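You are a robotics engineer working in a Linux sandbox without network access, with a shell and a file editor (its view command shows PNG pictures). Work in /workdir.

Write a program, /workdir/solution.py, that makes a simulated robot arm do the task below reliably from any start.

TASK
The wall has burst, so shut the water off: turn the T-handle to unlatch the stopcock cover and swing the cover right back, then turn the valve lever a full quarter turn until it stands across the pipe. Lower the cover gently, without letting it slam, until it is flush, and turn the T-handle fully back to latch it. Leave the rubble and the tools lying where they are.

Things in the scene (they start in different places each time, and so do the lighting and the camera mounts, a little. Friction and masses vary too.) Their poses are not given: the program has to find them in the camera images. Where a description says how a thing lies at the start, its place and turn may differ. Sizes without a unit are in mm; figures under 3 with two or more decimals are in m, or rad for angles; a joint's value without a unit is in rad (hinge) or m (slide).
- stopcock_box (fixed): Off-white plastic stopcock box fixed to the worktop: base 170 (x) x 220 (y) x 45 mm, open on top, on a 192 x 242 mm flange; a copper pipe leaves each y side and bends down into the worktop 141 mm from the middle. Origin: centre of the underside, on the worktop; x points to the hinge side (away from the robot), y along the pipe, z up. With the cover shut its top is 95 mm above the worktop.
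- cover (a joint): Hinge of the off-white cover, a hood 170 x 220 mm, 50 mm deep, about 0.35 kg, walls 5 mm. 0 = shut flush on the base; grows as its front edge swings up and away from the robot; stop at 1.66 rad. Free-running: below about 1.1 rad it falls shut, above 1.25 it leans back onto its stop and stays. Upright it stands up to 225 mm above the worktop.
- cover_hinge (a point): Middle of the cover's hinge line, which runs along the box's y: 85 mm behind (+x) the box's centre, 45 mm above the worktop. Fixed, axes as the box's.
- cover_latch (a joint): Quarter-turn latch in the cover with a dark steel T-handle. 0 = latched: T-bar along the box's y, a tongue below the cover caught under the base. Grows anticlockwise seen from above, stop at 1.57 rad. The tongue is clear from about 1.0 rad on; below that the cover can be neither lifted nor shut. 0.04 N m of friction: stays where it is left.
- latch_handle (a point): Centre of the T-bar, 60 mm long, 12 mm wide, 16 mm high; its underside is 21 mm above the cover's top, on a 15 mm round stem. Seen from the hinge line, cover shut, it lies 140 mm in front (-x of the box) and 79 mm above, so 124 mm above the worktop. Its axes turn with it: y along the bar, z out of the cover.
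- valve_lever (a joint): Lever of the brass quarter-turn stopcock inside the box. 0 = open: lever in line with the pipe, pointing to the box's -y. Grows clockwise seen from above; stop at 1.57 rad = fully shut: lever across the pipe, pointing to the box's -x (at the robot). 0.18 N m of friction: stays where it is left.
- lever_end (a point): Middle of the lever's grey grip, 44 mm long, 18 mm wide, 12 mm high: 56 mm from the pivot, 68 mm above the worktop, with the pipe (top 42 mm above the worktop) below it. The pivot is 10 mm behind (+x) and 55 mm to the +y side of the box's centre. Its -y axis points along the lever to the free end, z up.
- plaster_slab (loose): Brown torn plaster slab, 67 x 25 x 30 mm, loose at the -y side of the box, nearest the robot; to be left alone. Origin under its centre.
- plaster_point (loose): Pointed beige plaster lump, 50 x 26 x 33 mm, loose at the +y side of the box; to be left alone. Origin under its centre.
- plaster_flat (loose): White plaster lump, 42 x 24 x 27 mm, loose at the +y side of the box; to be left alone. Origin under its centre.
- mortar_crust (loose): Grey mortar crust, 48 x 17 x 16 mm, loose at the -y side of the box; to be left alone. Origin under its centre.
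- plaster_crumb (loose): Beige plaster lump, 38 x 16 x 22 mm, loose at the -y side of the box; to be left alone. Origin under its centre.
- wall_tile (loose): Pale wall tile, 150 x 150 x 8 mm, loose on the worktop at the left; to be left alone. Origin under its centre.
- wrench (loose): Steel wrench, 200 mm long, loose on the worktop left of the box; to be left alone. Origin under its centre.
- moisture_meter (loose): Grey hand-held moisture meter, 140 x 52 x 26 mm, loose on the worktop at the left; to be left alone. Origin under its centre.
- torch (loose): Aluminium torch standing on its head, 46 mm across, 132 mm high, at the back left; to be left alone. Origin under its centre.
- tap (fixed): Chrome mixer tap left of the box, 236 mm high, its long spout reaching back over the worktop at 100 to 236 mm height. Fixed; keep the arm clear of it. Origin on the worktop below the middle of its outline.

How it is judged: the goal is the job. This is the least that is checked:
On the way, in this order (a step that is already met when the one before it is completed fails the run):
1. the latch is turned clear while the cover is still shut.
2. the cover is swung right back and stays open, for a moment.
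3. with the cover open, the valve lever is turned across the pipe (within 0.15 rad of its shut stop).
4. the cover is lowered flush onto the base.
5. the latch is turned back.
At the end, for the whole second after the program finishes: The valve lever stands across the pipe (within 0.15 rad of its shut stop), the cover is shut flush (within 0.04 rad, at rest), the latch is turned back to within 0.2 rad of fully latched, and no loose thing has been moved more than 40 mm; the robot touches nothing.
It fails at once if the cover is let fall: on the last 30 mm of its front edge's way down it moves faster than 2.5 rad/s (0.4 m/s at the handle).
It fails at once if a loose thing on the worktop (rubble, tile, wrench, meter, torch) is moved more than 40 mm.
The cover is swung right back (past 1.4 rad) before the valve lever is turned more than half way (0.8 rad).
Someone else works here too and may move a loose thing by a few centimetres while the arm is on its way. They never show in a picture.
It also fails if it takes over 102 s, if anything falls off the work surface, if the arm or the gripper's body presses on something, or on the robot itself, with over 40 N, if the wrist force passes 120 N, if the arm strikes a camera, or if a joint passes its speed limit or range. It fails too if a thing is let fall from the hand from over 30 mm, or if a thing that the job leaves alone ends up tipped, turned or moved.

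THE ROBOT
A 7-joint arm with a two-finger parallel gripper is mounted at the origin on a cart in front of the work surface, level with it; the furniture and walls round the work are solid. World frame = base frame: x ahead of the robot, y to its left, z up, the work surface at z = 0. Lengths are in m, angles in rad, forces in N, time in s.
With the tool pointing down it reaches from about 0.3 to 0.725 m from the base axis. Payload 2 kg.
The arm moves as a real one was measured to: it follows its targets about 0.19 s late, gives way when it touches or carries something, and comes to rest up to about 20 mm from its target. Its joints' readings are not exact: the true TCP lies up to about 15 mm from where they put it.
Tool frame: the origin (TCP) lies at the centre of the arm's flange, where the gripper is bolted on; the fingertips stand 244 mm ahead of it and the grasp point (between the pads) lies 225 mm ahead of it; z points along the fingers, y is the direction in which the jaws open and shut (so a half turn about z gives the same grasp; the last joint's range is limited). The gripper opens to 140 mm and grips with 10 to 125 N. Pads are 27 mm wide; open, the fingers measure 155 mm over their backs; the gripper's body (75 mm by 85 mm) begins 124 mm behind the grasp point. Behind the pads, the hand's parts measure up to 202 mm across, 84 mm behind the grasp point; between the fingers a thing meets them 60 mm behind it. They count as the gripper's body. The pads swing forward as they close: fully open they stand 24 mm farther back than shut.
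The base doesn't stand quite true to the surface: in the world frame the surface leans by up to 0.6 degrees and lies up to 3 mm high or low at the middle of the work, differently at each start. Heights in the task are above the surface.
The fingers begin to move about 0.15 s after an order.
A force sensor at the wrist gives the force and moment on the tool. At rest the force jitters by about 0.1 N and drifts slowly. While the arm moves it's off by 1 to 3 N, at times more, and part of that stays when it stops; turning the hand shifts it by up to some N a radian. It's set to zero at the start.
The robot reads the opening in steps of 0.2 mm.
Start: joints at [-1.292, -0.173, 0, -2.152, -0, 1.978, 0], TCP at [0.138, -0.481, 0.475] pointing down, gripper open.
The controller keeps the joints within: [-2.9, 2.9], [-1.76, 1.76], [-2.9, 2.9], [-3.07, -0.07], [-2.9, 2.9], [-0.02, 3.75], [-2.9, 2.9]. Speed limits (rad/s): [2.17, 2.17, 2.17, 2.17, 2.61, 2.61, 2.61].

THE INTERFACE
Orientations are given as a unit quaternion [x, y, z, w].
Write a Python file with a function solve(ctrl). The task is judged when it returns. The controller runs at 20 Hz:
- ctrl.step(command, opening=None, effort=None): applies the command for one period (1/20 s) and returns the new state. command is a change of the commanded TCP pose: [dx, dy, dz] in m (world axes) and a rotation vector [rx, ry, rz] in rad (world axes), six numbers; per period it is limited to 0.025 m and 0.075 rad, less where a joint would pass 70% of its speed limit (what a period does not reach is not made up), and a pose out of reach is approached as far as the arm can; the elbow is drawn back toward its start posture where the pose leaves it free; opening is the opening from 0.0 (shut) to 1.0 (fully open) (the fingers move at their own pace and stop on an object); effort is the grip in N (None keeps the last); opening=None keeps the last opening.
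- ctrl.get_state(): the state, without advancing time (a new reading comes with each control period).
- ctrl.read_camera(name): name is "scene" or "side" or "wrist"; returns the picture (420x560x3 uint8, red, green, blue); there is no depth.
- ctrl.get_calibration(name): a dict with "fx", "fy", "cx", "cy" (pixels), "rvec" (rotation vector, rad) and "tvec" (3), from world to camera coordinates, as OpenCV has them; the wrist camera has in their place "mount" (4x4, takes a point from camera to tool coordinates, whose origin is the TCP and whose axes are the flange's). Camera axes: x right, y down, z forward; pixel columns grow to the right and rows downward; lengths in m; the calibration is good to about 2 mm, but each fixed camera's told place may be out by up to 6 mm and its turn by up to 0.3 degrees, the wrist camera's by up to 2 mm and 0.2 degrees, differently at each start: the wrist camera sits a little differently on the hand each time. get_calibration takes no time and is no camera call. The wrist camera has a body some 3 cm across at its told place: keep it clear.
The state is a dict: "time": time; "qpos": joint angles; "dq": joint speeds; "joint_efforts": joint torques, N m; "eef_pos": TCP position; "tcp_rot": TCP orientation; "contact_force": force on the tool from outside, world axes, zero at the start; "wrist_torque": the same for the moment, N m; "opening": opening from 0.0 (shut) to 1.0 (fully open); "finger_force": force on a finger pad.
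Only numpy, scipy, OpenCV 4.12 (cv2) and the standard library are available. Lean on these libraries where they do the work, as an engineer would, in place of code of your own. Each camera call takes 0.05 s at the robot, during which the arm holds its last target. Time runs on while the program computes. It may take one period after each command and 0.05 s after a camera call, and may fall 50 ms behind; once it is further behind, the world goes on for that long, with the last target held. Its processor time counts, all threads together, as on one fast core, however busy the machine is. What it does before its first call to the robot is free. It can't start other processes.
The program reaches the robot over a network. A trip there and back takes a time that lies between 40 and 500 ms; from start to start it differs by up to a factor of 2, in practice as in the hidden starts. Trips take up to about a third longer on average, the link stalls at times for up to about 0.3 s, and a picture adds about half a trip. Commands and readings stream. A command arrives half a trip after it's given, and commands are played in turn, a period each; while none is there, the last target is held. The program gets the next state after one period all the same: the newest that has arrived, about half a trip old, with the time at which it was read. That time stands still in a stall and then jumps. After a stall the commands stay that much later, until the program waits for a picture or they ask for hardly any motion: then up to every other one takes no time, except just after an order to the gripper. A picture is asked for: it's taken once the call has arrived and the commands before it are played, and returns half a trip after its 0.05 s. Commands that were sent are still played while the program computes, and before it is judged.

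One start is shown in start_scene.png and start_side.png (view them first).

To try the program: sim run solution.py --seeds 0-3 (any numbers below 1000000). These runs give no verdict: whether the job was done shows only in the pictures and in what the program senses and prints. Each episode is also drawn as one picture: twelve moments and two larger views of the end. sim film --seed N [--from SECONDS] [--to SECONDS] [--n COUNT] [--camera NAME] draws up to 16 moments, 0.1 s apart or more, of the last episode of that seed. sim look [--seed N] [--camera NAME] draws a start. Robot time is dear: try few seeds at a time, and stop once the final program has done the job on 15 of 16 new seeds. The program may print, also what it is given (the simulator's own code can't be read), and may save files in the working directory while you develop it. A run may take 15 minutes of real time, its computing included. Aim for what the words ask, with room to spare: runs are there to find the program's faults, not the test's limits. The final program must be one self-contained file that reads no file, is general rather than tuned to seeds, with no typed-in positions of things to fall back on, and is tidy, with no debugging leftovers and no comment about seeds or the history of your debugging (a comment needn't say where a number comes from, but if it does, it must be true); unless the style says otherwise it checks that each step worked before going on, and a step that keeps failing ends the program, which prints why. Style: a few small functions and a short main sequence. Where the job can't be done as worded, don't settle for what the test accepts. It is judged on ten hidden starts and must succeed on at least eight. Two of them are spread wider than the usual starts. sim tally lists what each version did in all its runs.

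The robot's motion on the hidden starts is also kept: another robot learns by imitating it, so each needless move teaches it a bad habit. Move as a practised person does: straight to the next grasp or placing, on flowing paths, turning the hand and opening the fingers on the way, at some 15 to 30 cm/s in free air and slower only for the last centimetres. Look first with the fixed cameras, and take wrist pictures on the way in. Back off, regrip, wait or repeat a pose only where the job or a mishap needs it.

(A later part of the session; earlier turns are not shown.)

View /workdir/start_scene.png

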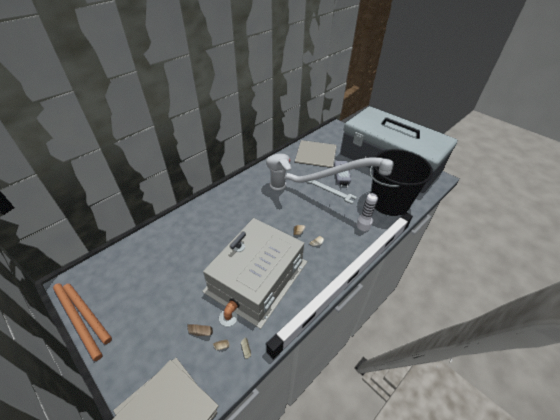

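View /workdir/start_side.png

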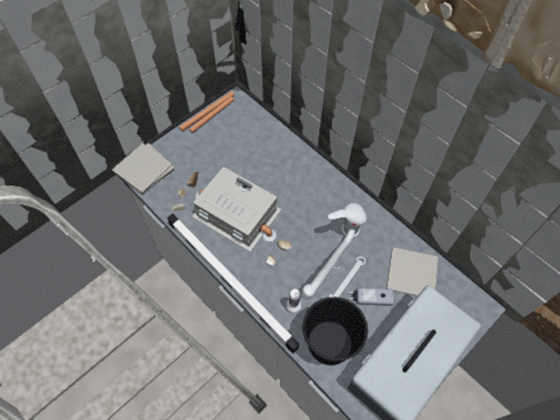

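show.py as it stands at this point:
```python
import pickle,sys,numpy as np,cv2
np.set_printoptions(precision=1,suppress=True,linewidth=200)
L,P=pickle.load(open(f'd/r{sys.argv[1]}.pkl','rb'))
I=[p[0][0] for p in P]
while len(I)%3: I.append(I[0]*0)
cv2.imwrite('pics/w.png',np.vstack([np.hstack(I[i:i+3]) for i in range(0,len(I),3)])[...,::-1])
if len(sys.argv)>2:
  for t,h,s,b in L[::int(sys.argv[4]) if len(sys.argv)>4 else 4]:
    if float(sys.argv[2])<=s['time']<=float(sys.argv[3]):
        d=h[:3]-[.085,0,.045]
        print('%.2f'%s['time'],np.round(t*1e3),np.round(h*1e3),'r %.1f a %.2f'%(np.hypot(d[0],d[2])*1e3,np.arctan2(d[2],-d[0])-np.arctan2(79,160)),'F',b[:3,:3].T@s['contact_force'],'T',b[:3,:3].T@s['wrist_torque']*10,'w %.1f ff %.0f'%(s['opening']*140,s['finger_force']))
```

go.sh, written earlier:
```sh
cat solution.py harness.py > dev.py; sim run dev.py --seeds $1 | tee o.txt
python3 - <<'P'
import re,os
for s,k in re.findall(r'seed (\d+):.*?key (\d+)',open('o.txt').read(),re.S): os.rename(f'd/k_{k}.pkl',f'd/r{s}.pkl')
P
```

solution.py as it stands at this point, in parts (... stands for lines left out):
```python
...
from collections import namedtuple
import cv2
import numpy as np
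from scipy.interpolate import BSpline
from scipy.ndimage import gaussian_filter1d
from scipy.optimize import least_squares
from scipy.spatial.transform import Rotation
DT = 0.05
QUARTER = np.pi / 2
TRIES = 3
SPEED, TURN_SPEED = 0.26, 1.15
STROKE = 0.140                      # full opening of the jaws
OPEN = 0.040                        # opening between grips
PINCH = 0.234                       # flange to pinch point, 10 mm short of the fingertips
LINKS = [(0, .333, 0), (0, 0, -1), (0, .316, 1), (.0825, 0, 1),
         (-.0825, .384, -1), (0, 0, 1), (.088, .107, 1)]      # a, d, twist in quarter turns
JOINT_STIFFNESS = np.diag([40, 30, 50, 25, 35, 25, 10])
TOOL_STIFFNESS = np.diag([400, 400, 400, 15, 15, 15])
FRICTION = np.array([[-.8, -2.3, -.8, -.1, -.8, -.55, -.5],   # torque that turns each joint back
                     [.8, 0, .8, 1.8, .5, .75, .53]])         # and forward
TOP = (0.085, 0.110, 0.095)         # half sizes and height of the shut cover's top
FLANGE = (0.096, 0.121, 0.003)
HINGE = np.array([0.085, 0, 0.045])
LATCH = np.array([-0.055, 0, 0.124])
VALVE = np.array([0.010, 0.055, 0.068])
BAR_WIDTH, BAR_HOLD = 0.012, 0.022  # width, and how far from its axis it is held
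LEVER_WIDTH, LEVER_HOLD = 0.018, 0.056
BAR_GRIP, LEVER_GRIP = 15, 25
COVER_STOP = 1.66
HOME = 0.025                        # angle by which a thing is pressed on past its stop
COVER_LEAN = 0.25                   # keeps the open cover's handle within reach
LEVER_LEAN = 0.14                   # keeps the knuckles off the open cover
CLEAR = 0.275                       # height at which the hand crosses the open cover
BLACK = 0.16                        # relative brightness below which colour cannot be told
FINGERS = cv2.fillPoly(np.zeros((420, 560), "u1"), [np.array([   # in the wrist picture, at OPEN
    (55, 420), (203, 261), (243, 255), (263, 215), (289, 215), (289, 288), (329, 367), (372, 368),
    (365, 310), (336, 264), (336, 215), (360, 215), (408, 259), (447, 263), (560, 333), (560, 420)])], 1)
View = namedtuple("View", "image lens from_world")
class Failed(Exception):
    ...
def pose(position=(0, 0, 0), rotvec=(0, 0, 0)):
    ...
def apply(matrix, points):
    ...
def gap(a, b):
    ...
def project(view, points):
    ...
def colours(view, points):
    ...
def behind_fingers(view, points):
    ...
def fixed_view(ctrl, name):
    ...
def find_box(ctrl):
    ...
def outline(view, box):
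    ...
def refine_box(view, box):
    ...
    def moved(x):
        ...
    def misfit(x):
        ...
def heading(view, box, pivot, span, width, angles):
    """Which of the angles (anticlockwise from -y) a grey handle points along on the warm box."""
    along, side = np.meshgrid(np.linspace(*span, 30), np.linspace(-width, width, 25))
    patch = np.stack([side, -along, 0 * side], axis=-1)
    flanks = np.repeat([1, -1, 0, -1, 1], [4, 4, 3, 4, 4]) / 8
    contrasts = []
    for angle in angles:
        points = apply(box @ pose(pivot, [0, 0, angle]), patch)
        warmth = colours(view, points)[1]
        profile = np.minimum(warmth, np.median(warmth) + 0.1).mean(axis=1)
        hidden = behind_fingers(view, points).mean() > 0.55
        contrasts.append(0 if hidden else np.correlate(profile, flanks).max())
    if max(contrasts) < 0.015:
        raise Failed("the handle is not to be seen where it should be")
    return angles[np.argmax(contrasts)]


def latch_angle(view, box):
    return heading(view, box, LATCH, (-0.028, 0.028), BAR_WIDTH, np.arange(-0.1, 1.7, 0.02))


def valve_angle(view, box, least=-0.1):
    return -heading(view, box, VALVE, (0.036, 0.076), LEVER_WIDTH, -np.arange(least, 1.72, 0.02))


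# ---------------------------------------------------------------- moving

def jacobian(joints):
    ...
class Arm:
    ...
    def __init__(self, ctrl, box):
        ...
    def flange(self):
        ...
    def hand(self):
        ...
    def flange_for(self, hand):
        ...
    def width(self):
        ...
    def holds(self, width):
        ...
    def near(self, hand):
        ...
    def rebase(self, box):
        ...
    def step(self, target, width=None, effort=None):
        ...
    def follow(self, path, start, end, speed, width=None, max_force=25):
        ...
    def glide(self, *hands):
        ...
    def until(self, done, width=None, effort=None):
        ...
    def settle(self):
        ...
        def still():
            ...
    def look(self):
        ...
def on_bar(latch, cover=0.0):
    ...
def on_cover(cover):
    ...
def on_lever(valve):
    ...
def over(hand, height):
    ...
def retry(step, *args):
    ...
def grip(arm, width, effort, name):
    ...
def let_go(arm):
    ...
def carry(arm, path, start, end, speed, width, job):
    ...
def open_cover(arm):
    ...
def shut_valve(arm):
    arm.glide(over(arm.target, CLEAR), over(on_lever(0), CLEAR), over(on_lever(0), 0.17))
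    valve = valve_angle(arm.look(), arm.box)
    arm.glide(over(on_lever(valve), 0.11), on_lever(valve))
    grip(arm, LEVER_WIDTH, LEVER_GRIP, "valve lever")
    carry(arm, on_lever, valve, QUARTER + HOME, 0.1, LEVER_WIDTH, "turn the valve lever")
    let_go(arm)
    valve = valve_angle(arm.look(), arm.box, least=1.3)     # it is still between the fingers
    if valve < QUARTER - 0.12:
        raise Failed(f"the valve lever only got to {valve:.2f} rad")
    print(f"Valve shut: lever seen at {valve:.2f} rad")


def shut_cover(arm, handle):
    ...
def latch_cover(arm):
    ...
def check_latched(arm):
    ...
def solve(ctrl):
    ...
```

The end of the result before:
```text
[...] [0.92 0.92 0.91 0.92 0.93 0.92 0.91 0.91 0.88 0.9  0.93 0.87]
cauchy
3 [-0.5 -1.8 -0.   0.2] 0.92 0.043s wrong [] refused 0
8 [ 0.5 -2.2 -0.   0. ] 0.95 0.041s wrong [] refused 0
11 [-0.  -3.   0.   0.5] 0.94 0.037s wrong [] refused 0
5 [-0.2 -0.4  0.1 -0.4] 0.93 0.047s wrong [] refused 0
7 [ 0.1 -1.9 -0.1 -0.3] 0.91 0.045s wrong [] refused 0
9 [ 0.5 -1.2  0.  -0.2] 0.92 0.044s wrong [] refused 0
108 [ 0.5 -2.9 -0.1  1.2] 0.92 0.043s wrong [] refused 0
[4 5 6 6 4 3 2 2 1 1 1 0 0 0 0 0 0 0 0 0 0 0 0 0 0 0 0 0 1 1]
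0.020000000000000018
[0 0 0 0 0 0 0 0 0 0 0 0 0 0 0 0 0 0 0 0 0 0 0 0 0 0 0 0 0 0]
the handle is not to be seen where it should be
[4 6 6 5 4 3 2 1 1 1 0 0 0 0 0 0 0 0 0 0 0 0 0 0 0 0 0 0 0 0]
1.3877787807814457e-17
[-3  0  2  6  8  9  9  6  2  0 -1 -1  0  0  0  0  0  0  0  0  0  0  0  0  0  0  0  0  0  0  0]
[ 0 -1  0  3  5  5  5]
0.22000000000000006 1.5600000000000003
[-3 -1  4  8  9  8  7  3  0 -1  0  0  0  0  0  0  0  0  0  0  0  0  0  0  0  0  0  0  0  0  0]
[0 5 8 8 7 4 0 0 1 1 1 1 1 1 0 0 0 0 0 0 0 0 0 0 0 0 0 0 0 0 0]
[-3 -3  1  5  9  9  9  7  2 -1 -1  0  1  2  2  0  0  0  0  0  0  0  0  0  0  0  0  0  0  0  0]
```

```bash
cd /workdir; python3 - <<'E'
s=open('solution.py').read()
a='''    arm.glide(over(arm.target, CLEAR), over(on_lever(0), CLEAR), over(on_lever(0), 0.17))
'''
assert a in s
s=s.replace(a,'''    if arm.target[0] > HINGE[0]:        # coming from behind the open cover
    '''+a+'''    else:
        arm.glide(over(arm.target, 0.17))
''')
open('solution.py','w').write(s)
open('fault.py','w').write(s+'''
_c=carry;_n=[0,0]
def carry(arm,path,a,b,*r):
    if path is on_lever and not _n[0]: _n[0]=1;b=1.35
    _c(arm,path,a,b,*r)
_g=grip
def grip(arm,*r):
    if not _n[1]: _n[1]=1;arm.glide(over(arm.target,.155))
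    _g(arm,*r)
''')
E
sim run fault.py --seeds 108 | grep -v drawn; sim run solution.py --seeds 200-207 | grep -v 'drawn\|printed'
```

```text
seed 108: ran (38.6 s, 0.13 s of it while the program computed)
  peaks (forces smoothed over 0.04 s; joint_speed as a share of its limit): {'wrist_N': 6.41, 'joint_speed': 0.48}
  printed:
    Trying again: the fingers did not get hold of the T-handle
    Trying again: the valve lever only got to 1.32 rad
    Trying again: the fingers did not get hold of the valve lever
    Stopped: the fingers did not get hold of the valve lever
1 run
seed 200: ran (30.74 s, 0.13 s of it while the program computed)
  peaks (forces smoothed over 0.04 s; joint_speed as a share of its limit): {'wrist_N': 9.94, 'joint_speed': 0.46}
    Valve shut: lever seen at 1.56 rad
    Cover latched: latch seen at 0.00 rad, cover 0.5 mm from its first height
seed 201: ran (30.39 s, 0.13 s of it while the program computed)
  peaks (forces smoothed over 0.04 s; joint_speed as a share of its limit): {'wrist_N': 10.3, 'joint_speed': 0.48}
    Valve shut: lever seen at 1.56 rad
    Cover latched: latch seen at 0.00 rad, cover 0.7 mm from its first height
seed 202: ran (30.24 s, 0.05 s of it while the program computed)
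  peaks (forces smoothed over 0.04 s; joint_speed as a share of its limit): {'wrist_N': 9.58, 'joint_speed': 0.47}
    Valve shut: lever seen at 1.54 rad
    Cover latched: latch seen at 0.02 rad, cover 0.9 mm from its first height
seed 203: ran (31.53 s, 0.06 s of it while the program computed)
  peaks (forces smoothed over 0.04 s; joint_speed as a share of its limit): {'wrist_N': 6.81, 'joint_speed': 0.5}
    Valve shut: lever seen at 1.56 rad
    Cover latched: latch seen at -0.02 rad, cover 0.7 mm from its first height
seed 204: ran (29.7 s)
  peaks (forces smoothed over 0.04 s; joint_speed as a share of its limit): {'wrist_N': 7.89, 'joint_speed': 0.49}
    Valve shut: lever seen at 1.58 rad
    Cover latched: latch seen at 0.00 rad, cover 0.7 mm from its first height
seed 205: ran (31.52 s, 0.05 s of it while the program computed)
  peaks (forces smoothed over 0.04 s; joint_speed as a share of its limit): {'wrist_N': 6.01, 'joint_speed': 0.51}
    Valve shut: lever seen at 1.58 rad
    Cover latched: latch seen at 0.00 rad, cover 0.5 mm from its first height
seed 206: ran (30.92 s, 0.12 s of it while the program computed)
  peaks (forces smoothed over 0.04 s; joint_speed as a share of its limit): {'wrist_N': 5.85, 'joint_speed': 0.47}
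    Valve shut: lever seen at 1.60 rad
    Cover latched: latch seen at 0.00 rad, cover 1.1 mm from its first height
seed 207: ran (30.5 s)
  peaks (forces smoothed over 0.04 s; joint_speed as a share of its limit): {'wrist_N': 9.71, 'joint_speed': 0.47}
    Valve shut: lever seen at 1.54 rad
    Cover latched: latch seen at 0.02 rad, cover 1.1 mm from its first height
8 run
```

```bash
cd /workdir; sed -i 's/_n=\[0,0\]/_n=[0,1]/' fault.py; sed 's/cat solution.py/cat fault.py/' go.sh > gof.sh; cp d/r108.pkl d/r1080.pkl; bash gof.sh 108; python3 show.py 108 18.5 30 6 2>/dev/null | cut -c1-150
```

View /workdir/pics/w.png

```text
seed 108: ran (32.42 s, 0.06 s of it while the program computed)
  peaks (forces smoothed over 0.04 s; joint_speed as a share of its limit): {'wrist_N': 6.07, 'joint_speed': 0.48}
  printed:
    key 15108
    Trying again: the valve lever only got to 1.30 rad
    Trying again: the fingers did not get hold of the valve lever
    Stopped: the fingers did not get hold of the valve lever
seed 108 drawn, picture: /workdir/pics/film_46_108.png
1 run
18.75 [-45.  43.  68. 221. 140.] [-44.  45.  69. 221. 142.] r 131.2 a -0.28 F [-0.7 -0.6 -0. ] T [-0.8  2.7 -0.1] w 39.9 ff 0
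19.28 [-45.  43.  81. 221. 140.] [-44.  45.  69. 220. 142.] r 131.4 a -0.28 F [-0.4 -0.7 -0.3] T [-0.8  2.7 -0.1] w 39.9 ff 0
19.58 [-45.  43. 131. 221. 140.] [-45.  45.  78. 220. 139.] r 133.8 a -0.21 F [-0.5 -1.  -1.3] T [-0.9  3.3 -0. ] w 39.9 ff 0
19.88 [-45.  43. 160. 221. 140.] [-40.  44. 128. 218. 143.] r 150.0 a 0.13 F [-0.6 -1.   0.4] T [-0.7  2.3 -0.1] w 39.9 ff 0
20.18 [-45.  43. 169. 221. 140.] [-42.  42. 164. 220. 149.] r 173.7 a 0.29 F [-0.4 -0.6  0.4] T [-0.7  2.8 -0. ] w 39.9 ff 0
20.48 [-45.  43. 170. 221. 140.] [-43.  42. 171. 221. 147.] r 179.5 a 0.32 F [-0.4 -0.7 -0.3] T [-0.7  2.8 -0.1] w 39.9 ff 0
21.02 [-44.  42. 169. 238. 140.] [-43.  42. 171. 221. 147.] r 179.7 a 0.32 F [-0.2 -0.8 -0.3] T [-0.7  2.7  0. ] w 39.9 ff 0
21.32 [-35.  36. 160. 447. 140.] [-43.  42. 171. 250. 146.] r 179.7 a 0.32 F [-0.4 -0.5  0.1] T [-0.7  3.  -0.1] w 39.9 ff 0
21.62 [-22.  25. 144. 780. 140.] [-36.  35. 162. 456. 146.] r 168.4 a 0.31 F [-0.4 -0.7 -0.1] T [-1.   2.7 -0.1] w 39.9 ff 0
21.92 [  -8.   15.  125. 1115.  140.] [-23.  26. 145. 777. 143.] r 147.1 a 0.29 F [-0.5 -1.2 -0.8] T [-1.1  2.4  0. ] w 39.9 ff 0
22.22 [   6.    5.  100. 1450.  140.] [ -10.   19.  127. 1104.  141.] r 125.4 a 0.25 F [-0.1 -1.3  0.3] T [-1.3  2.1 -0.1] w 39.9 ff 0
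22.52 [  13.   -1.   75. 1621.  140.] [   3.    6.  102. 1433.  140.] r 99.9 a 0.15 F [ 0.6 -0.8 -0.1] T [-1.4  1.6  0. ] w 39.9 ff 0
22.81 [  13.   -1.   68. 1631.  140.] [  10.   -3.   74. 1602.  135.] r 80.9 a -0.09 F [-0.6 -1.4 -0.2] T [-1.6  1.6 -0.1] w 39.9 ff 0
23.12 [  13.   -1.   68. 1631.  140.] [  11.   -1.   66. 1629.  134.] r 77.2 a -0.18 F [-0.4 -1.  -0.3] T [-1.1  1.5 -0.1] w 39.9 ff 0
23.41 [  13.   -1.   68. 1631.  140.] [  11.   -0.   66. 1630.  135.] r 77.1 a -0.18 F [-0.4 -1.4 -0.2] T [-1.2  1.5 -0.1] w 3.0 ff 0
23.71 [  13.   -1.   68. 1631.  140.] [  11.    0.   66. 1631.  135.] r 77.1 a -0.18 F [-0.3 -1.6 -0. ] T [-1.3  1.6 -0.2] w 0.0 ff 0
24.01 [  13.   -1.   68. 1631.  140.] [  11.    0.   66. 1631.  135.] r 77.1 a -0.18 F [-0.3 -1.6 -0.3] T [-1.3  1.5 -0.1] w 0.0 ff 0
24.31 [  13.   -1.   68. 1631.  140.] [  11.    0.   66. 1631.  135.] r 77.0 a -0.18 F [-0.4 -1.5 -0.2] T [-1.3  1.6 -0.2] w 0.0 ff 0
24.61 [  13.   -1.   68. 1631.  140.] [  11.    0.   66. 1631.  135.] r 77.0 a -0.18 F [-0.6 -1.8  0.1] T [-1.4  1.5 -0.1] w 0.0 ff 0
24.91 [  13.   -1.   68. 1631.  140.] [  11.    0.   66. 1631.  135.] r 77.0 a -0.18 F [-0.5 -1.8 -0.2] T [-1.3  1.5 -0.2] w 0.0 ff 0
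25.22 [  13.   -1.   68. 1631.  140.] [  11.    0.   66. 1631.  135.] r 77.0 a -0.18 F [-0.4 -1.8  0.1] T [-1.3  1.5 -0.1] w 0.0 ff 0
25.51 [  13.   -1.   70. 1631.  140.] [  11.    0.   66. 1631.  135.] r 77.0 a -0.18 F [-0.5 -1.6 -0.1] T [-1.3  1.5 -0.1] w 39.9 ff 0
25.81 [  13.   -1.  106. 1631.  140.] [  11.    0.   66. 1631.  136.] r 76.8 a -0.18 F [-0.6 -1.7 -0.6] T [-1.4  1.5 -0.1] w 39.9 ff 0
26.12 [  13.   -1.  149. 1631.  140.] [  15.    1.   97. 1630.  132.] r 87.2 a 0.17 F [-0.8 -1.  -1. ] T [-1.3  1.4 -0.2] w 39.9 ff 0
26.42 [  13.   -1.  167. 1631.  140.] [  15.    2.  149. 1630.  139.] r 124.9 a 0.52 F [ 0.  -1.4  1. ] T [-1.2  1.4 -0.1] w 39.9 ff 0
26.72 [  13.   -1.  170. 1631.  140.] [  13.    2.  167. 1630.  139.] r 142.0 a 0.58 F [-0.3 -1.4  0.5] T [-1.4  1.6 -0.1] w 39.9 ff 0
27.25 [  13.   -1.  170. 1630.  140.] [  13.    2.  169. 1630.  137.] r 143.9 a 0.59 F [-0.5 -1.3  0.1] T [-1.4  1.6 -0.1] w 39.9 ff 0
27.56 [  10.   -1.  151. 1564.  140.] [  13.    2.  169. 1629.  137.] r 143.9 a 0.59 F [-0.6 -1.3 -0.2] T [-1.3  1.7 -0.1] w 39.9 ff 0
27.86 [   3.   -0.  100. 1439.  140.] [  10.    1.  153. 1559.  140.] r 132.0 a 0.50 F [-0.2 -0.6  1. ] T [-1.3  1.5 -0. ] w 39.9 ff 0
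28.16 [   1.   -0.   75. 1412.  140.] [   2.    1.  100. 1446.  135.] r 99.5 a 0.12 F [-0.7 -1.4 -1.5] T [-1.5  2.  -0.2] w 39.9 ff 0
28.46 [   1.   -0.   68. 1411.  140.] [  -0.    0.   72. 1414.  134.] r 89.5 a -0.15 F [-0.7 -1.1 -0. ] T [-1.4  1.7 -0.1] w 39.9 ff 0
28.76 [   1.   -0.   68. 1411.  140.] [   0.    1.   67. 1411.  136.] r 87.7 a -0.20 F [-0.4 -1.3 -0.1] T [-1.3  1.6 -0. ] w 39.9 ff 0
29.05 [   1.   -0.   68. 1411.  140.] [   0.    1.   67. 1411.  136.] r 87.5 a -0.20 F [-0.1 -1.2 -0.1] T [-1.3  1.8 -0.1] w 0.9 ff 0
29.36 [   1.   -0.   68. 1411.  140.] [   0.    1.   67. 1411.  136.] r 87.5 a -0.20 F [-0.3 -1.2 -0.1] T [-1.3  1.7 -0.1] w 0.0 ff 0
29.66 [   1.   -0.   68. 1411.  140.] [   0.    1.   67. 1411.  136.] r 87.5 a -0.20 F [-0.2 -1.   0.1] T [-1.3  1.7 -0.1] w 0.0 ff 0
29.96 [   1.   -0.   68. 1411.  140.] [   0.    1.   67. 1411.  136.] r 87.5 a -0.20 F [-0.4 -1.1 -0. ] T [-1.3  1.7 -0.1] w 0.0 ff 0
```

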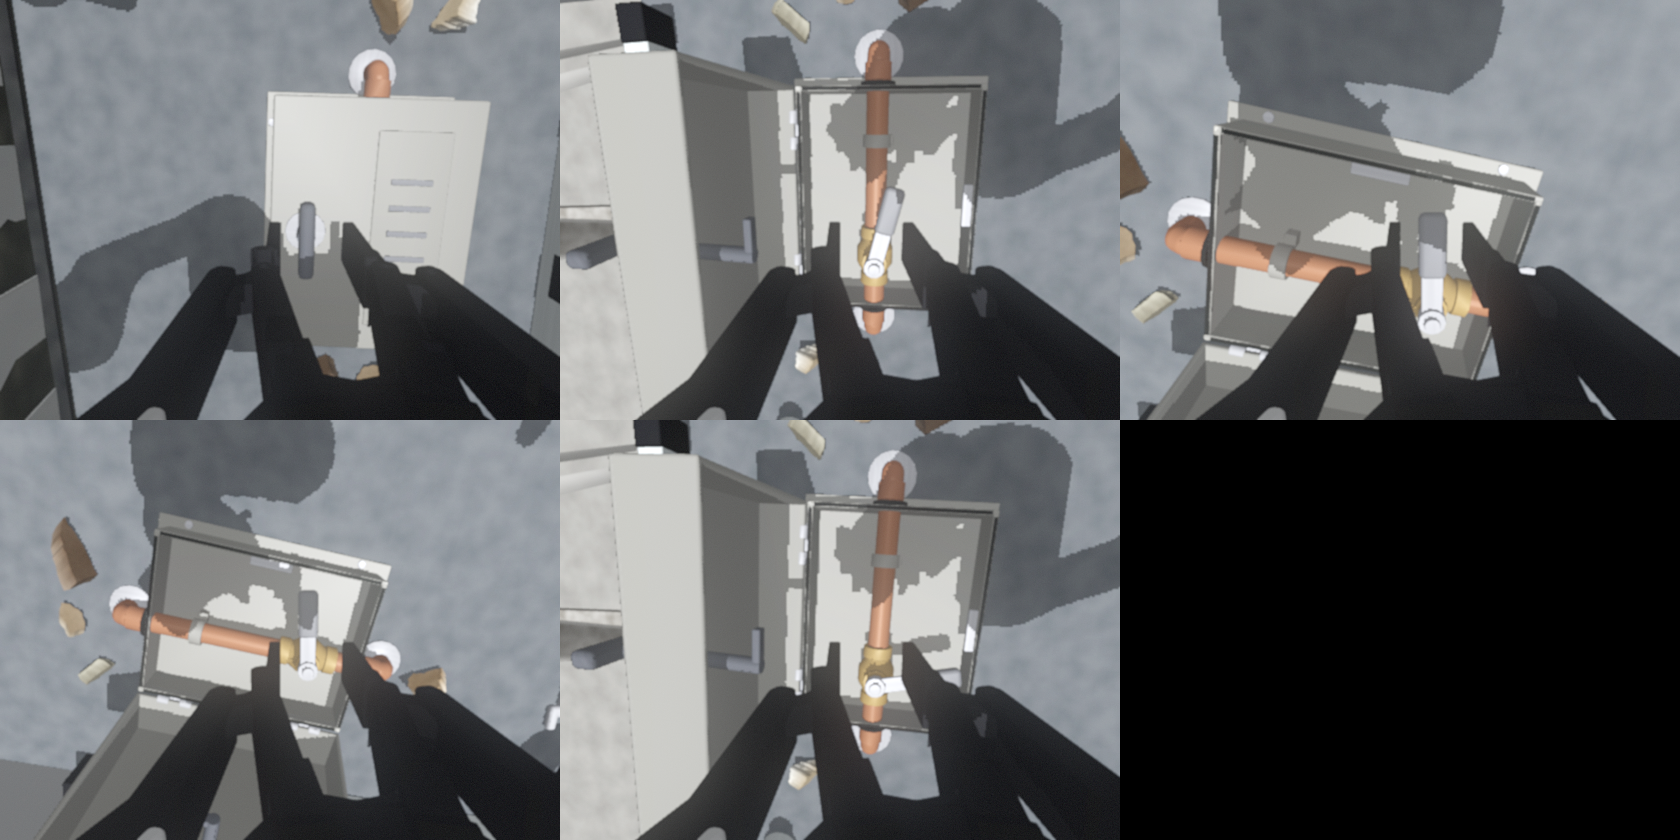

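```bash
cd /workdir; python3 - <<'E'
s=open('solution.py').read()
def rep(a,b):
    global s
    assert a in s,a
    s=s.replace(a,b)
rep("flanks = np.repeat([1, -1, 0, -1, 1], [4, 4, 3, 4, 4]) / 8","flank = np.repeat([1 / 4, -1 / 11, 0], [4, 11, 4])      # one side's warmth less the handle's")
rep('''        hidden = behind_fingers(view, points).mean() > 0.55
        contrasts.append(0 if hidden else np.correlate(profile, flanks).max())
''','''        both = np.minimum(np.correlate(profile, flank), np.correlate(profile, flank[::-1]))
        contrasts.append(0 if behind_fingers(view, points).mean() > 0.45 else both.max())
''')
open('solution.py','w').write(s)
E
python3 vt2.py 3 8 11 5 7 9 | grep -v box; python3 - <<'E'
import pickle
exec(open('solution.py').read().replace("    if max(contrasts) <","    print(np.round(np.array(contrasts)[::2]*100).astype(int))\n    if max(contrasts) <"))
np.set_printoptions(linewidth=200)
L,P=pickle.load(open('d/r108.pkl','rb'));V=[View(*p[0]) for p in P];b=L[-1][3]
print(latch_angle(V[0],b))
for i in(1,2,3,4):
    try:print(valve_angle(V[i],b))
    except Failed as e:print(e)
E
```

```text
   1 [-0.47 -1.8  -0.05  0.25] 0.08 0.06 1.62 0.0 [0.92 0.92 0.07 0.04 0.08 0.92 0.07]
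   0.5 [-0.55 -1.44  0.12 -1.33] 0.1 0.06 1.62 0.0 [0.86 0.86 0.07 0.05 0.07 0.87 0.07]
   1.3 [-0.65 -1.65  0.15  0.73] 0.08 0.16 1.56 0.02 [0.92 0.92 0.07 0.04 0.06 0.92 0.07]
   1 [ 0.52 -2.21 -0.01  0.  ] 0.06 0.1 1.58 0.02 [0.95 0.95 0.07 0.07 0.1  0.95 0.07]
   0.5 [ 0.68 -2.38 -0.23  1.62] 0.06 0.1 1.58 0.0 [0.94 0.94 0.07 0.07 0.1  0.9  0.07]
   1.3 [ 0.44 -1.98  0.72  0.44] 0.06 0.1 1.58 0.0 [0.94 0.94 0.07 0.06 0.07 0.9  0.07]
   1 [-0.01 -2.99  0.    0.53] 0.04 0.08 1.56 0.0 [0.94 0.94 0.08 0.05 0.09 0.94 0.08]
   0.5 [ 0.24 -2.88  0.15  0.18] 0.04 0.08 1.58 0.02 [0.96 0.96 0.07 0.05 0.09 0.93 0.07]
   1.3 [-0.21 -2.87  0.34  0.52] 0.06 0.08 1.56 0.02 [0.95 0.95 0.07 0.05 0.06 0.94 0.07]
   1 [-0.18 -0.43  0.06 -0.38] 0.06 0.22 1.56 0.02 [0.93 0.93 0.07 0.05 0.07 0.94 0.07]
   0.5 [-0.21 -0.44 -0.    0.33] 0.06 0.22 1.56 0.02 [0.93 0.93 0.07 0.05 0.07 0.93 0.07]
   1.3 [-0.06 -0.16  0.67 -0.89] 0.08 0.22 1.56 0.02 [0.93 0.93 0.07 0.03 0.07 0.94 0.07]
   1 [ 0.13 -1.87 -0.08 -0.29] 0.04 0.14 1.58 0.0 [0.91 0.91 0.09 0.09 0.09 0.92 0.08]
   0.5 [ 0.18 -1.87 -0.14 -0.7 ] 0.04 0.14 1.58 0.0 [0.88 0.88 0.09 0.1  0.09 0.92 0.09]
   1.3 [-0.04 -1.92  0.16  0.33] 0.04 0.14 1.58 0.0 [0.91 0.91 0.09 0.09 0.08 0.92 0.08]
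   1 [ 0.47 -1.17  0.04 -0.23] 0.06 0.14 1.58 0.0 [0.92 0.92 0.06 0.04 0.04 0.93 0.05]
   0.5 [ 0.31 -1.21  0.19  0.45] 0.06 0.12 1.58 0.0 [0.89 0.89 0.06 0.04 0.04 0.9  0.05]
   1.3 [ 0.5  -1.08  0.14 -0.2 ] 0.1 0.14 1.58 0.04 [0.91 0.91 0.05 0.04 0.02 0.92 0.05]
[0.92 0.92 0.91 0.92 0.93 0.92 0.91 0.91 0.88 0.9  0.93 0.87]
[ 4  5  6  5  5  5  4  3  3  2  2  1  1  0  0  0 -1 -1  0  0  0  0  0  0  0  0  0  0  0  0  0  0  0  0  0  0  1  1  0  0  0  0  0  0  0]
1.3877787807814457e-17
[-6 -7 -7 -5 -2  2  4  4  4  4  4  4  2 -1 -2 -2 -1 -1  0  0  0  0  0  0  0  0  0  0  0  0  0  0  0  0  0  0  0  0  0  0  0  0  0  0  0  0]
0.20000000000000004
[ 0  0  0  0  0  0  0  0  0  0  0  0  0  0  0  0  0  0  0  0  0  0  0  0  0  0  0  0  0  0  0  0 -2  0  3  5  5  5  5  4  3  0 -1 -3  0  0]
1.3000000000000003
[  0   1   0  -3  -9 -13 -16 -16 -15 -15 -14  -9  -6  -4  -3  -2  -2  -1  -1  -1   0   0   0   0   0   0   0  -1  -1  -2  -2  -1   0   2   3   3   3   3   3   3   1   0  -1  -2  -2  -1]
1.3000000000000003
[-16 -20 -21 -16 -11  -8  -3   0   1   1   1   1   1   1   2   1   0   0   0   0   0   0   0   0   0   0   0   0   0   0   0   0   0   0   0   0   0   0   0   0   0   0   0   0   0   0]
0.4800000000000001
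```

```bash
cd /workdir; python3 - <<'E'
s=open('solution.py').read()
def rep(a,b):
    global s
    assert a in s,a
    s=s.replace(a,b)
rep("return angles[np.argmax(contrasts)]","return np.median(angles[np.array(contrasts) > 0.8 * max(contrasts)])")
rep("def valve_angle(view, box, least=-0.1)","def valve_angle(view, box)");rep("np.arange(least, 1.72","np.arange(-0.1, 1.72")
rep("arm.box, least=1.3)     # it is still between the fingers","arm.box)")
rep("QUARTER - 0.12","QUARTER - 0.08")
open('solution.py','w').write(s)
f=open('fault.py').read();open('fault.py','w').write(s+f[f.index('\n_c=carry'):])
E
sed -i 's/bf,1.3)/bf)/' vt2.py; python3 vt2.py 3 8 11 5 7 9 | grep -v box | cut -d']' -f2; sim run fault.py --seeds 108
```

```text
 0.09 0.14 1.62 0.02 [0.92 0.92 0.07 0.04 0.08 0.92 0.07
 0.1 0.14 1.62 0.0 [0.86 0.86 0.07 0.05 0.07 0.87 0.07
 0.1 0.14 1.62 0.02 [0.92 0.92 0.07 0.04 0.06 0.92 0.07
 0.07 0.15 1.6 0.01 [0.95 0.95 0.07 0.07 0.1  0.95 0.07
 0.08 0.14 1.6 0.01 [0.94 0.94 0.07 0.07 0.1  0.9  0.07
 0.08 0.15 1.61 0.01 [0.94 0.94 0.07 0.06 0.07 0.9  0.07
 0.05 0.09 1.6 0.01 [0.94 0.94 0.08 0.05 0.09 0.94 0.08
 0.05 0.1 1.6 0.02 [0.96 0.96 0.07 0.05 0.09 0.93 0.07
 0.05 0.09 1.61 0.01 [0.95 0.95 0.07 0.05 0.06 0.94 0.07
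 0.06 0.24 1.61 0.01 [0.93 0.93 0.07 0.05 0.07 0.94 0.07
 0.06 0.24 1.61 0.01 [0.93 0.93 0.07 0.05 0.07 0.93 0.07
 0.07 0.24 1.61 0.02 [0.93 0.93 0.07 0.03 0.07 0.94 0.07
 0.06 0.14 1.59 0.01 [0.91 0.91 0.09 0.09 0.09 0.92 0.08
 0.05 0.13 1.59 0.01 [0.88 0.88 0.09 0.1  0.09 0.92 0.09
 0.05 0.14 1.6 0.01 [0.91 0.91 0.09 0.09 0.08 0.92 0.08
 0.08 0.18 1.6 0.02 [0.92 0.92 0.06 0.04 0.04 0.93 0.05
 0.07 0.19 1.6 0.02 [0.89 0.89 0.06 0.04 0.04 0.9  0.05
 0.08 0.18 1.62 0.02 [0.91 0.91 0.05 0.04 0.02 0.92 0.05

seed 108: ran (35.76 s, 0.16 s of it while the program computed)
  peaks (forces smoothed over 0.04 s; joint_speed as a share of its limit): {'wrist_N': 8.94, 'joint_speed': 0.5}
  printed:
    Trying again: the valve lever only got to 1.37 rad
    Valve shut: lever seen at 1.60 rad
    Cover latched: latch seen at 0.01 rad, cover 0.5 mm from its first height
seed 108 drawn, picture: /workdir/pics/film_47_108.png
1 run
```

```bash
cd /workdir; sim run solution.py --seeds 300-307 | grep -v 'drawn\|printed'
```

```text
seed 300: ran (30.66 s, 0.11 s of it while the program computed)
  peaks (forces smoothed over 0.04 s; joint_speed as a share of its limit): {'wrist_N': 6.47, 'joint_speed': 0.5}
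    Valve shut: lever seen at 1.63 rad
    Cover latched: latch seen at -0.01 rad, cover 0.7 mm from its first height
seed 301: ran (30.78 s, 0.05 s of it while the program computed)
  peaks (forces smoothed over 0.04 s; joint_speed as a share of its limit): {'wrist_N': 11.26, 'joint_speed': 0.47}
    Valve shut: lever seen at 1.59 rad
    Cover latched: latch seen at -0.01 rad, cover 0.7 mm from its first height
seed 302: ran (31.65 s, 0.11 s of it while the program computed)
  peaks (forces smoothed over 0.04 s; joint_speed as a share of its limit): {'wrist_N': 6.66, 'joint_speed': 0.49}
    Valve shut: lever seen at 1.61 rad
    Cover latched: latch seen at 0.05 rad, cover 0.7 mm from its first height
seed 303: ran (29.88 s)
  peaks (forces smoothed over 0.04 s; joint_speed as a share of its limit): {'wrist_N': 6.73, 'joint_speed': 0.48}
    Valve shut: lever seen at 1.61 rad
    Cover latched: latch seen at 0.00 rad, cover 0.5 mm from its first height
seed 304: ran (30.13 s)
  peaks (forces smoothed over 0.04 s; joint_speed as a share of its limit): {'wrist_N': 6.79, 'joint_speed': 0.5}
    Valve shut: lever seen at 1.60 rad
    Cover latched: latch seen at 0.01 rad, cover 0.9 mm from its first height
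seed 305: ran (31.09 s, 0.13 s of it while the program computed)
  peaks (forces smoothed over 0.04 s; joint_speed as a share of its limit): {'wrist_N': 8.69, 'joint_speed': 0.48}
    Valve shut: lever seen at 1.62 rad
    Cover latched: latch seen at 0.01 rad, cover 0.9 mm from its first height
seed 306: ran (30.45 s, 0.12 s of it while the program computed)
  peaks (forces smoothed over 0.04 s; joint_speed as a share of its limit): {'wrist_N': 10.93, 'joint_speed': 0.47}
    Valve shut: lever seen at 1.61 rad
    Cover latched: latch seen at 0.01 rad, cover 0.5 mm from its first height
seed 307: ran (30.54 s, 0.14 s of it while the program computed)
  peaks (forces smoothed over 0.04 s; joint_speed as a share of its limit): {'wrist_N': 7.05, 'joint_speed': 0.49}
    Valve shut: lever seen at 1.62 rad
    Cover latched: latch seen at 0.00 rad, cover 0.6 mm from its first height
8 run
```

```bash
cd /workdir; sim run solution.py --seeds 308-315 | grep -v 'drawn\|printed'; sim tally; python3 - <<'E'
import cv2,glob,numpy as np
T=[]
for s in range(300,316):
    im=cv2.imread(glob.glob(f'pics/film_*_{s}.png')[0]);T.append(cv2.resize(im[675:],None,fx=.4,fy=.4,interpolation=cv2.INTER_AREA))
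cv2.imwrite('pics/w.png',np.vstack([np.hstack(T[i:i+4]) for i in range(0,16,4)]))
E
sim film --seed 301 --from 15 --to 28.5 --n 16 --camera wrist
```

View /workdir/pics/w.png

```text
seed 308: ran (30.12 s, 0.05 s of it while the program computed)
  peaks (forces smoothed over 0.04 s; joint_speed as a share of its limit): {'wrist_N': 10.98, 'joint_speed': 0.46}
    Valve shut: lever seen at 1.57 rad
    Cover latched: latch seen at 0.02 rad, cover 0.4 mm from its first height
seed 309: ran (30.59 s, 0.11 s of it while the program computed)
  peaks (forces smoothed over 0.04 s; joint_speed as a share of its limit): {'wrist_N': 6.87, 'joint_speed': 0.49}
    Valve shut: lever seen at 1.62 rad
    Cover latched: latch seen at 0.00 rad, cover 0.6 mm from its first height
seed 310: ran (31.17 s, 0.11 s of it while the program computed)
  peaks (forces smoothed over 0.04 s; joint_speed as a share of its limit): {'wrist_N': 9.08, 'joint_speed': 0.48}
    Valve shut: lever seen at 1.60 rad
    Cover latched: latch seen at 0.01 rad, cover 0.9 mm from its first height
seed 311: ran (30.11 s, 0.11 s of it while the program computed)
  peaks (forces smoothed over 0.04 s; joint_speed as a share of its limit): {'wrist_N': 6.23, 'joint_speed': 0.48}
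    Valve shut: lever seen at 1.59 rad
    Cover latched: latch seen at 0.01 rad, cover 0.9 mm from its first height
seed 312: ran (31.14 s, 0.11 s of it while the program computed)
  peaks (forces smoothed over 0.04 s; joint_speed as a share of its limit): {'wrist_N': 6.1, 'joint_speed': 0.49}
    Valve shut: lever seen at 1.62 rad
    Cover latched: latch seen at 0.01 rad, cover 0.7 mm from its first height
seed 313: ran (30.78 s)
  peaks (forces smoothed over 0.04 s; joint_speed as a share of its limit): {'wrist_N': 10.76, 'joint_speed': 0.47}
    Valve shut: lever seen at 1.58 rad
    Cover latched: latch seen at 0.00 rad, cover 0.8 mm from its first height
seed 314: ran (31.0 s, 0.12 s of it while the program computed)
  peaks (forces smoothed over 0.04 s; joint_speed as a share of its limit): {'wrist_N': 6.12, 'joint_speed': 0.48}
    Valve shut: lever seen at 1.59 rad
    Cover latched: latch seen at 0.07 rad, cover 0.6 mm from its first height
seed 315: ran (31.56 s, 0.11 s of it while the program computed)
  peaks (forces smoothed over 0.04 s; joint_speed as a share of its limit): {'wrist_N': 10.54, 'joint_speed': 0.48}
    Valve shut: lever seen at 1.62 rad
    Cover latched: latch seen at 0.00 rad, cover 0.7 mm from its first height
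8 run
versions 1-2: 14 runs
version 3, probe.py: 2 runs, on seeds 2,8; peak wrist force 3 N, highest fall 0 mm, largest shift of a thing to be left alone 0 mm
version 4, dev.py: 1 runs, on seeds 2; peak wrist force 12 N, highest fall 0 mm, largest shift of a thing to be left alone 0 mm
version 5, dev.py: 2 runs, on seeds 2,8; peak wrist force 11 N, highest fall 0 mm, largest shift of a thing to be left alone 0 mm
version 6, dev.py: 3 runs, on seeds 3,8,11; peak wrist force 9 N, highest fall 0 mm, largest shift of a thing to be left alone 1 mm
version 7, dev.py: 3 runs, on seeds 5,7,9; peak wrist force 8 N, highest fall 0 mm, largest shift of a thing to be left alone 0 mm
version 8, solution.py: 10 runs, on seeds 100-109; peak wrist force 11 N, highest fall 0 mm, largest shift of a thing to be left alone 1 mm
version 9, dev.py: 1 runs, on seeds 108; peak wrist force 6 N, highest fall 0 mm, largest shift of a thing to be left alone 1 mm
version 10, fault.py: 1 runs, on seeds 108; peak wrist force 6 N, highest fall 0 mm, largest shift of a thing to be left alone 1 mm
version 11, solution.py: 8 runs, on seeds 200-207; peak wrist force 10 N, highest fall 0 mm, largest shift of a thing to be left alone 1 mm
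version 12, dev.py: 1 runs, on seeds 108; peak wrist force 6 N, highest fall 0 mm, largest shift of a thing to be left alone 1 mm
version 13, fault.py: 1 runs, on seeds 108; peak wrist force 9 N, highest fall 0 mm, largest shift of a thing to be left alone 1 mm
version 14, solution.py as it stands: 16 runs, on seeds 300-315; peak wrist force 11 N, highest fall 0 mm, largest shift of a thing to be left alone 1 mm
picture: /workdir/pics/part_1_301.png
```

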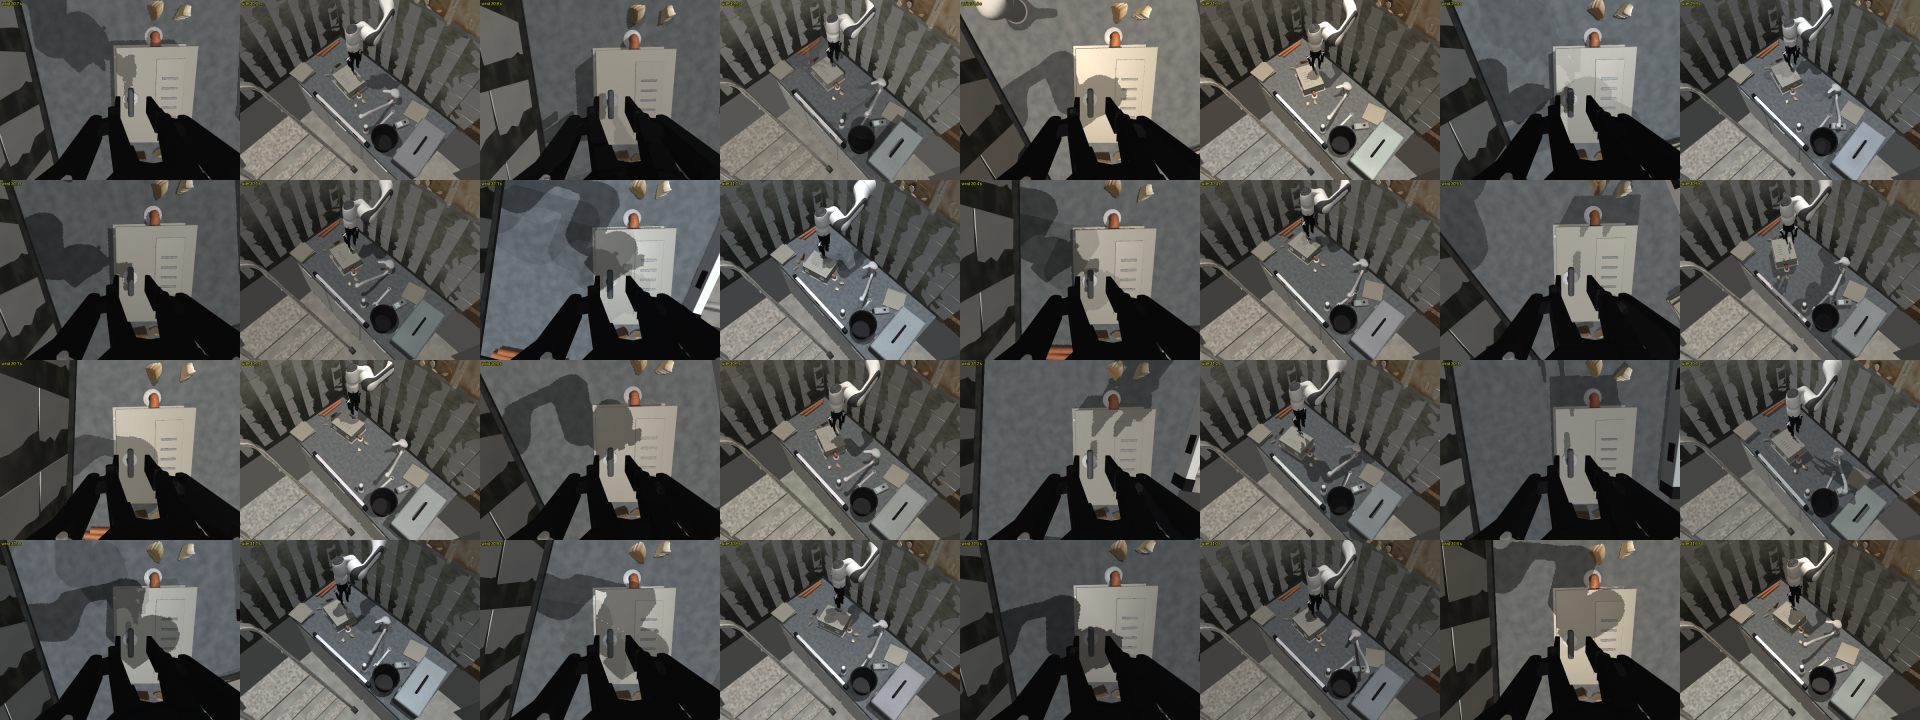

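View /workdir/pics/part_1_301.png

```bash
cd /workdir; python3 - <<'E'
import pickle,numpy as np
for s in(5,7,9,1080):
    L,P=pickle.load(open(f'd/r{s}.pkl','rb'))
    D={l[2]['time']:np.arctan2(l[1][2]-.045,.085-l[1][0]) for l in L if l[2]['time']>P[-2][1]+3 and abs(l[1][3])<.1 and l[2]['finger_force']>5}
    t,a=np.array(list(D.items())).T;a-=a.min();w=-np.gradient(a,t);print(s,'max rad/s in last 30 mm %.2f'%w[a<.18].max(),'last 3 mm %.2f'%w[a<.02].max())
E
grep -n 'MARK\|DBG\|seed\|open(\|pickle' solution.py; wc -l solution.py
```

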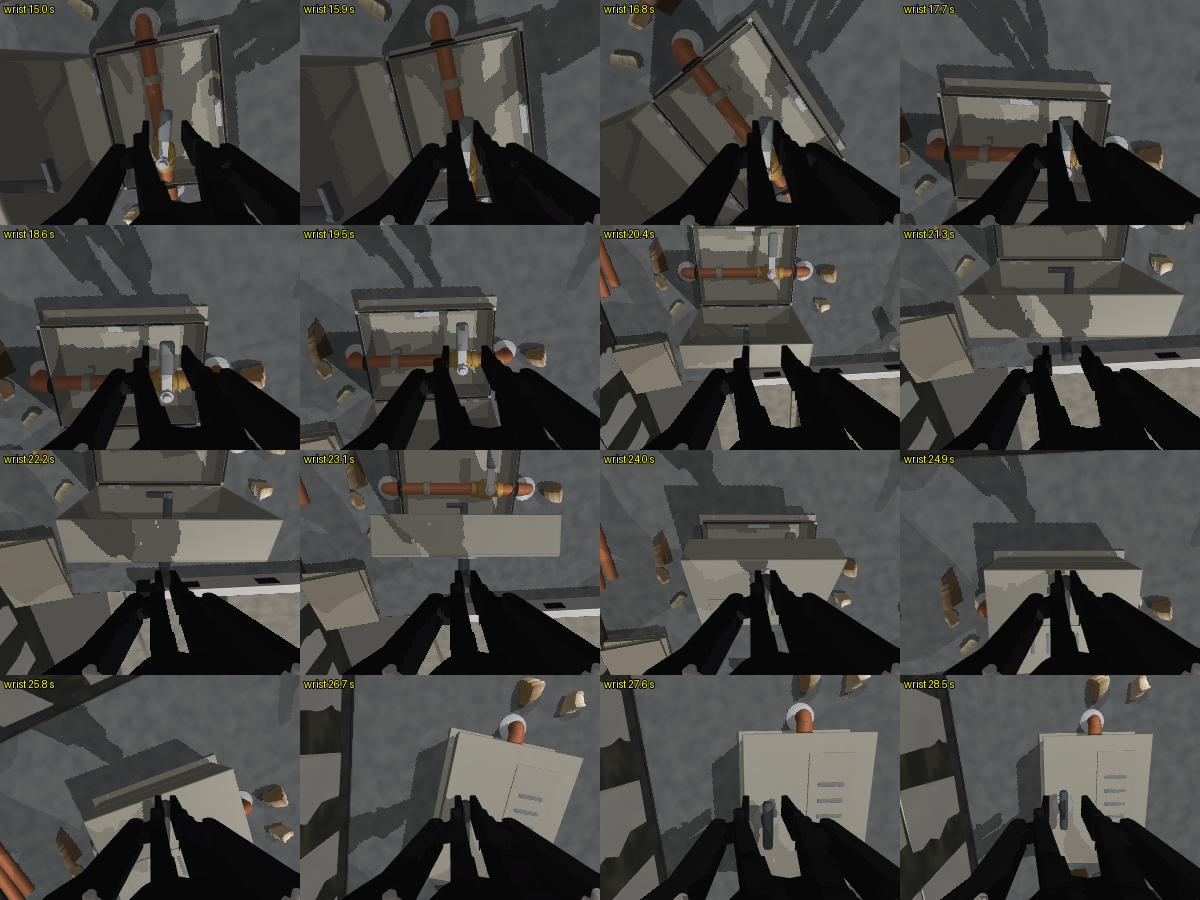

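```text
5 max rad/s in last 30 mm 0.75 last 3 mm 0.22
7 max rad/s in last 30 mm 0.76 last 3 mm 0.24
9 max rad/s in last 30 mm 0.82 last 3 mm 0.20
1080 max rad/s in last 30 mm 0.67 last 3 mm 0.25
414 solution.py
```

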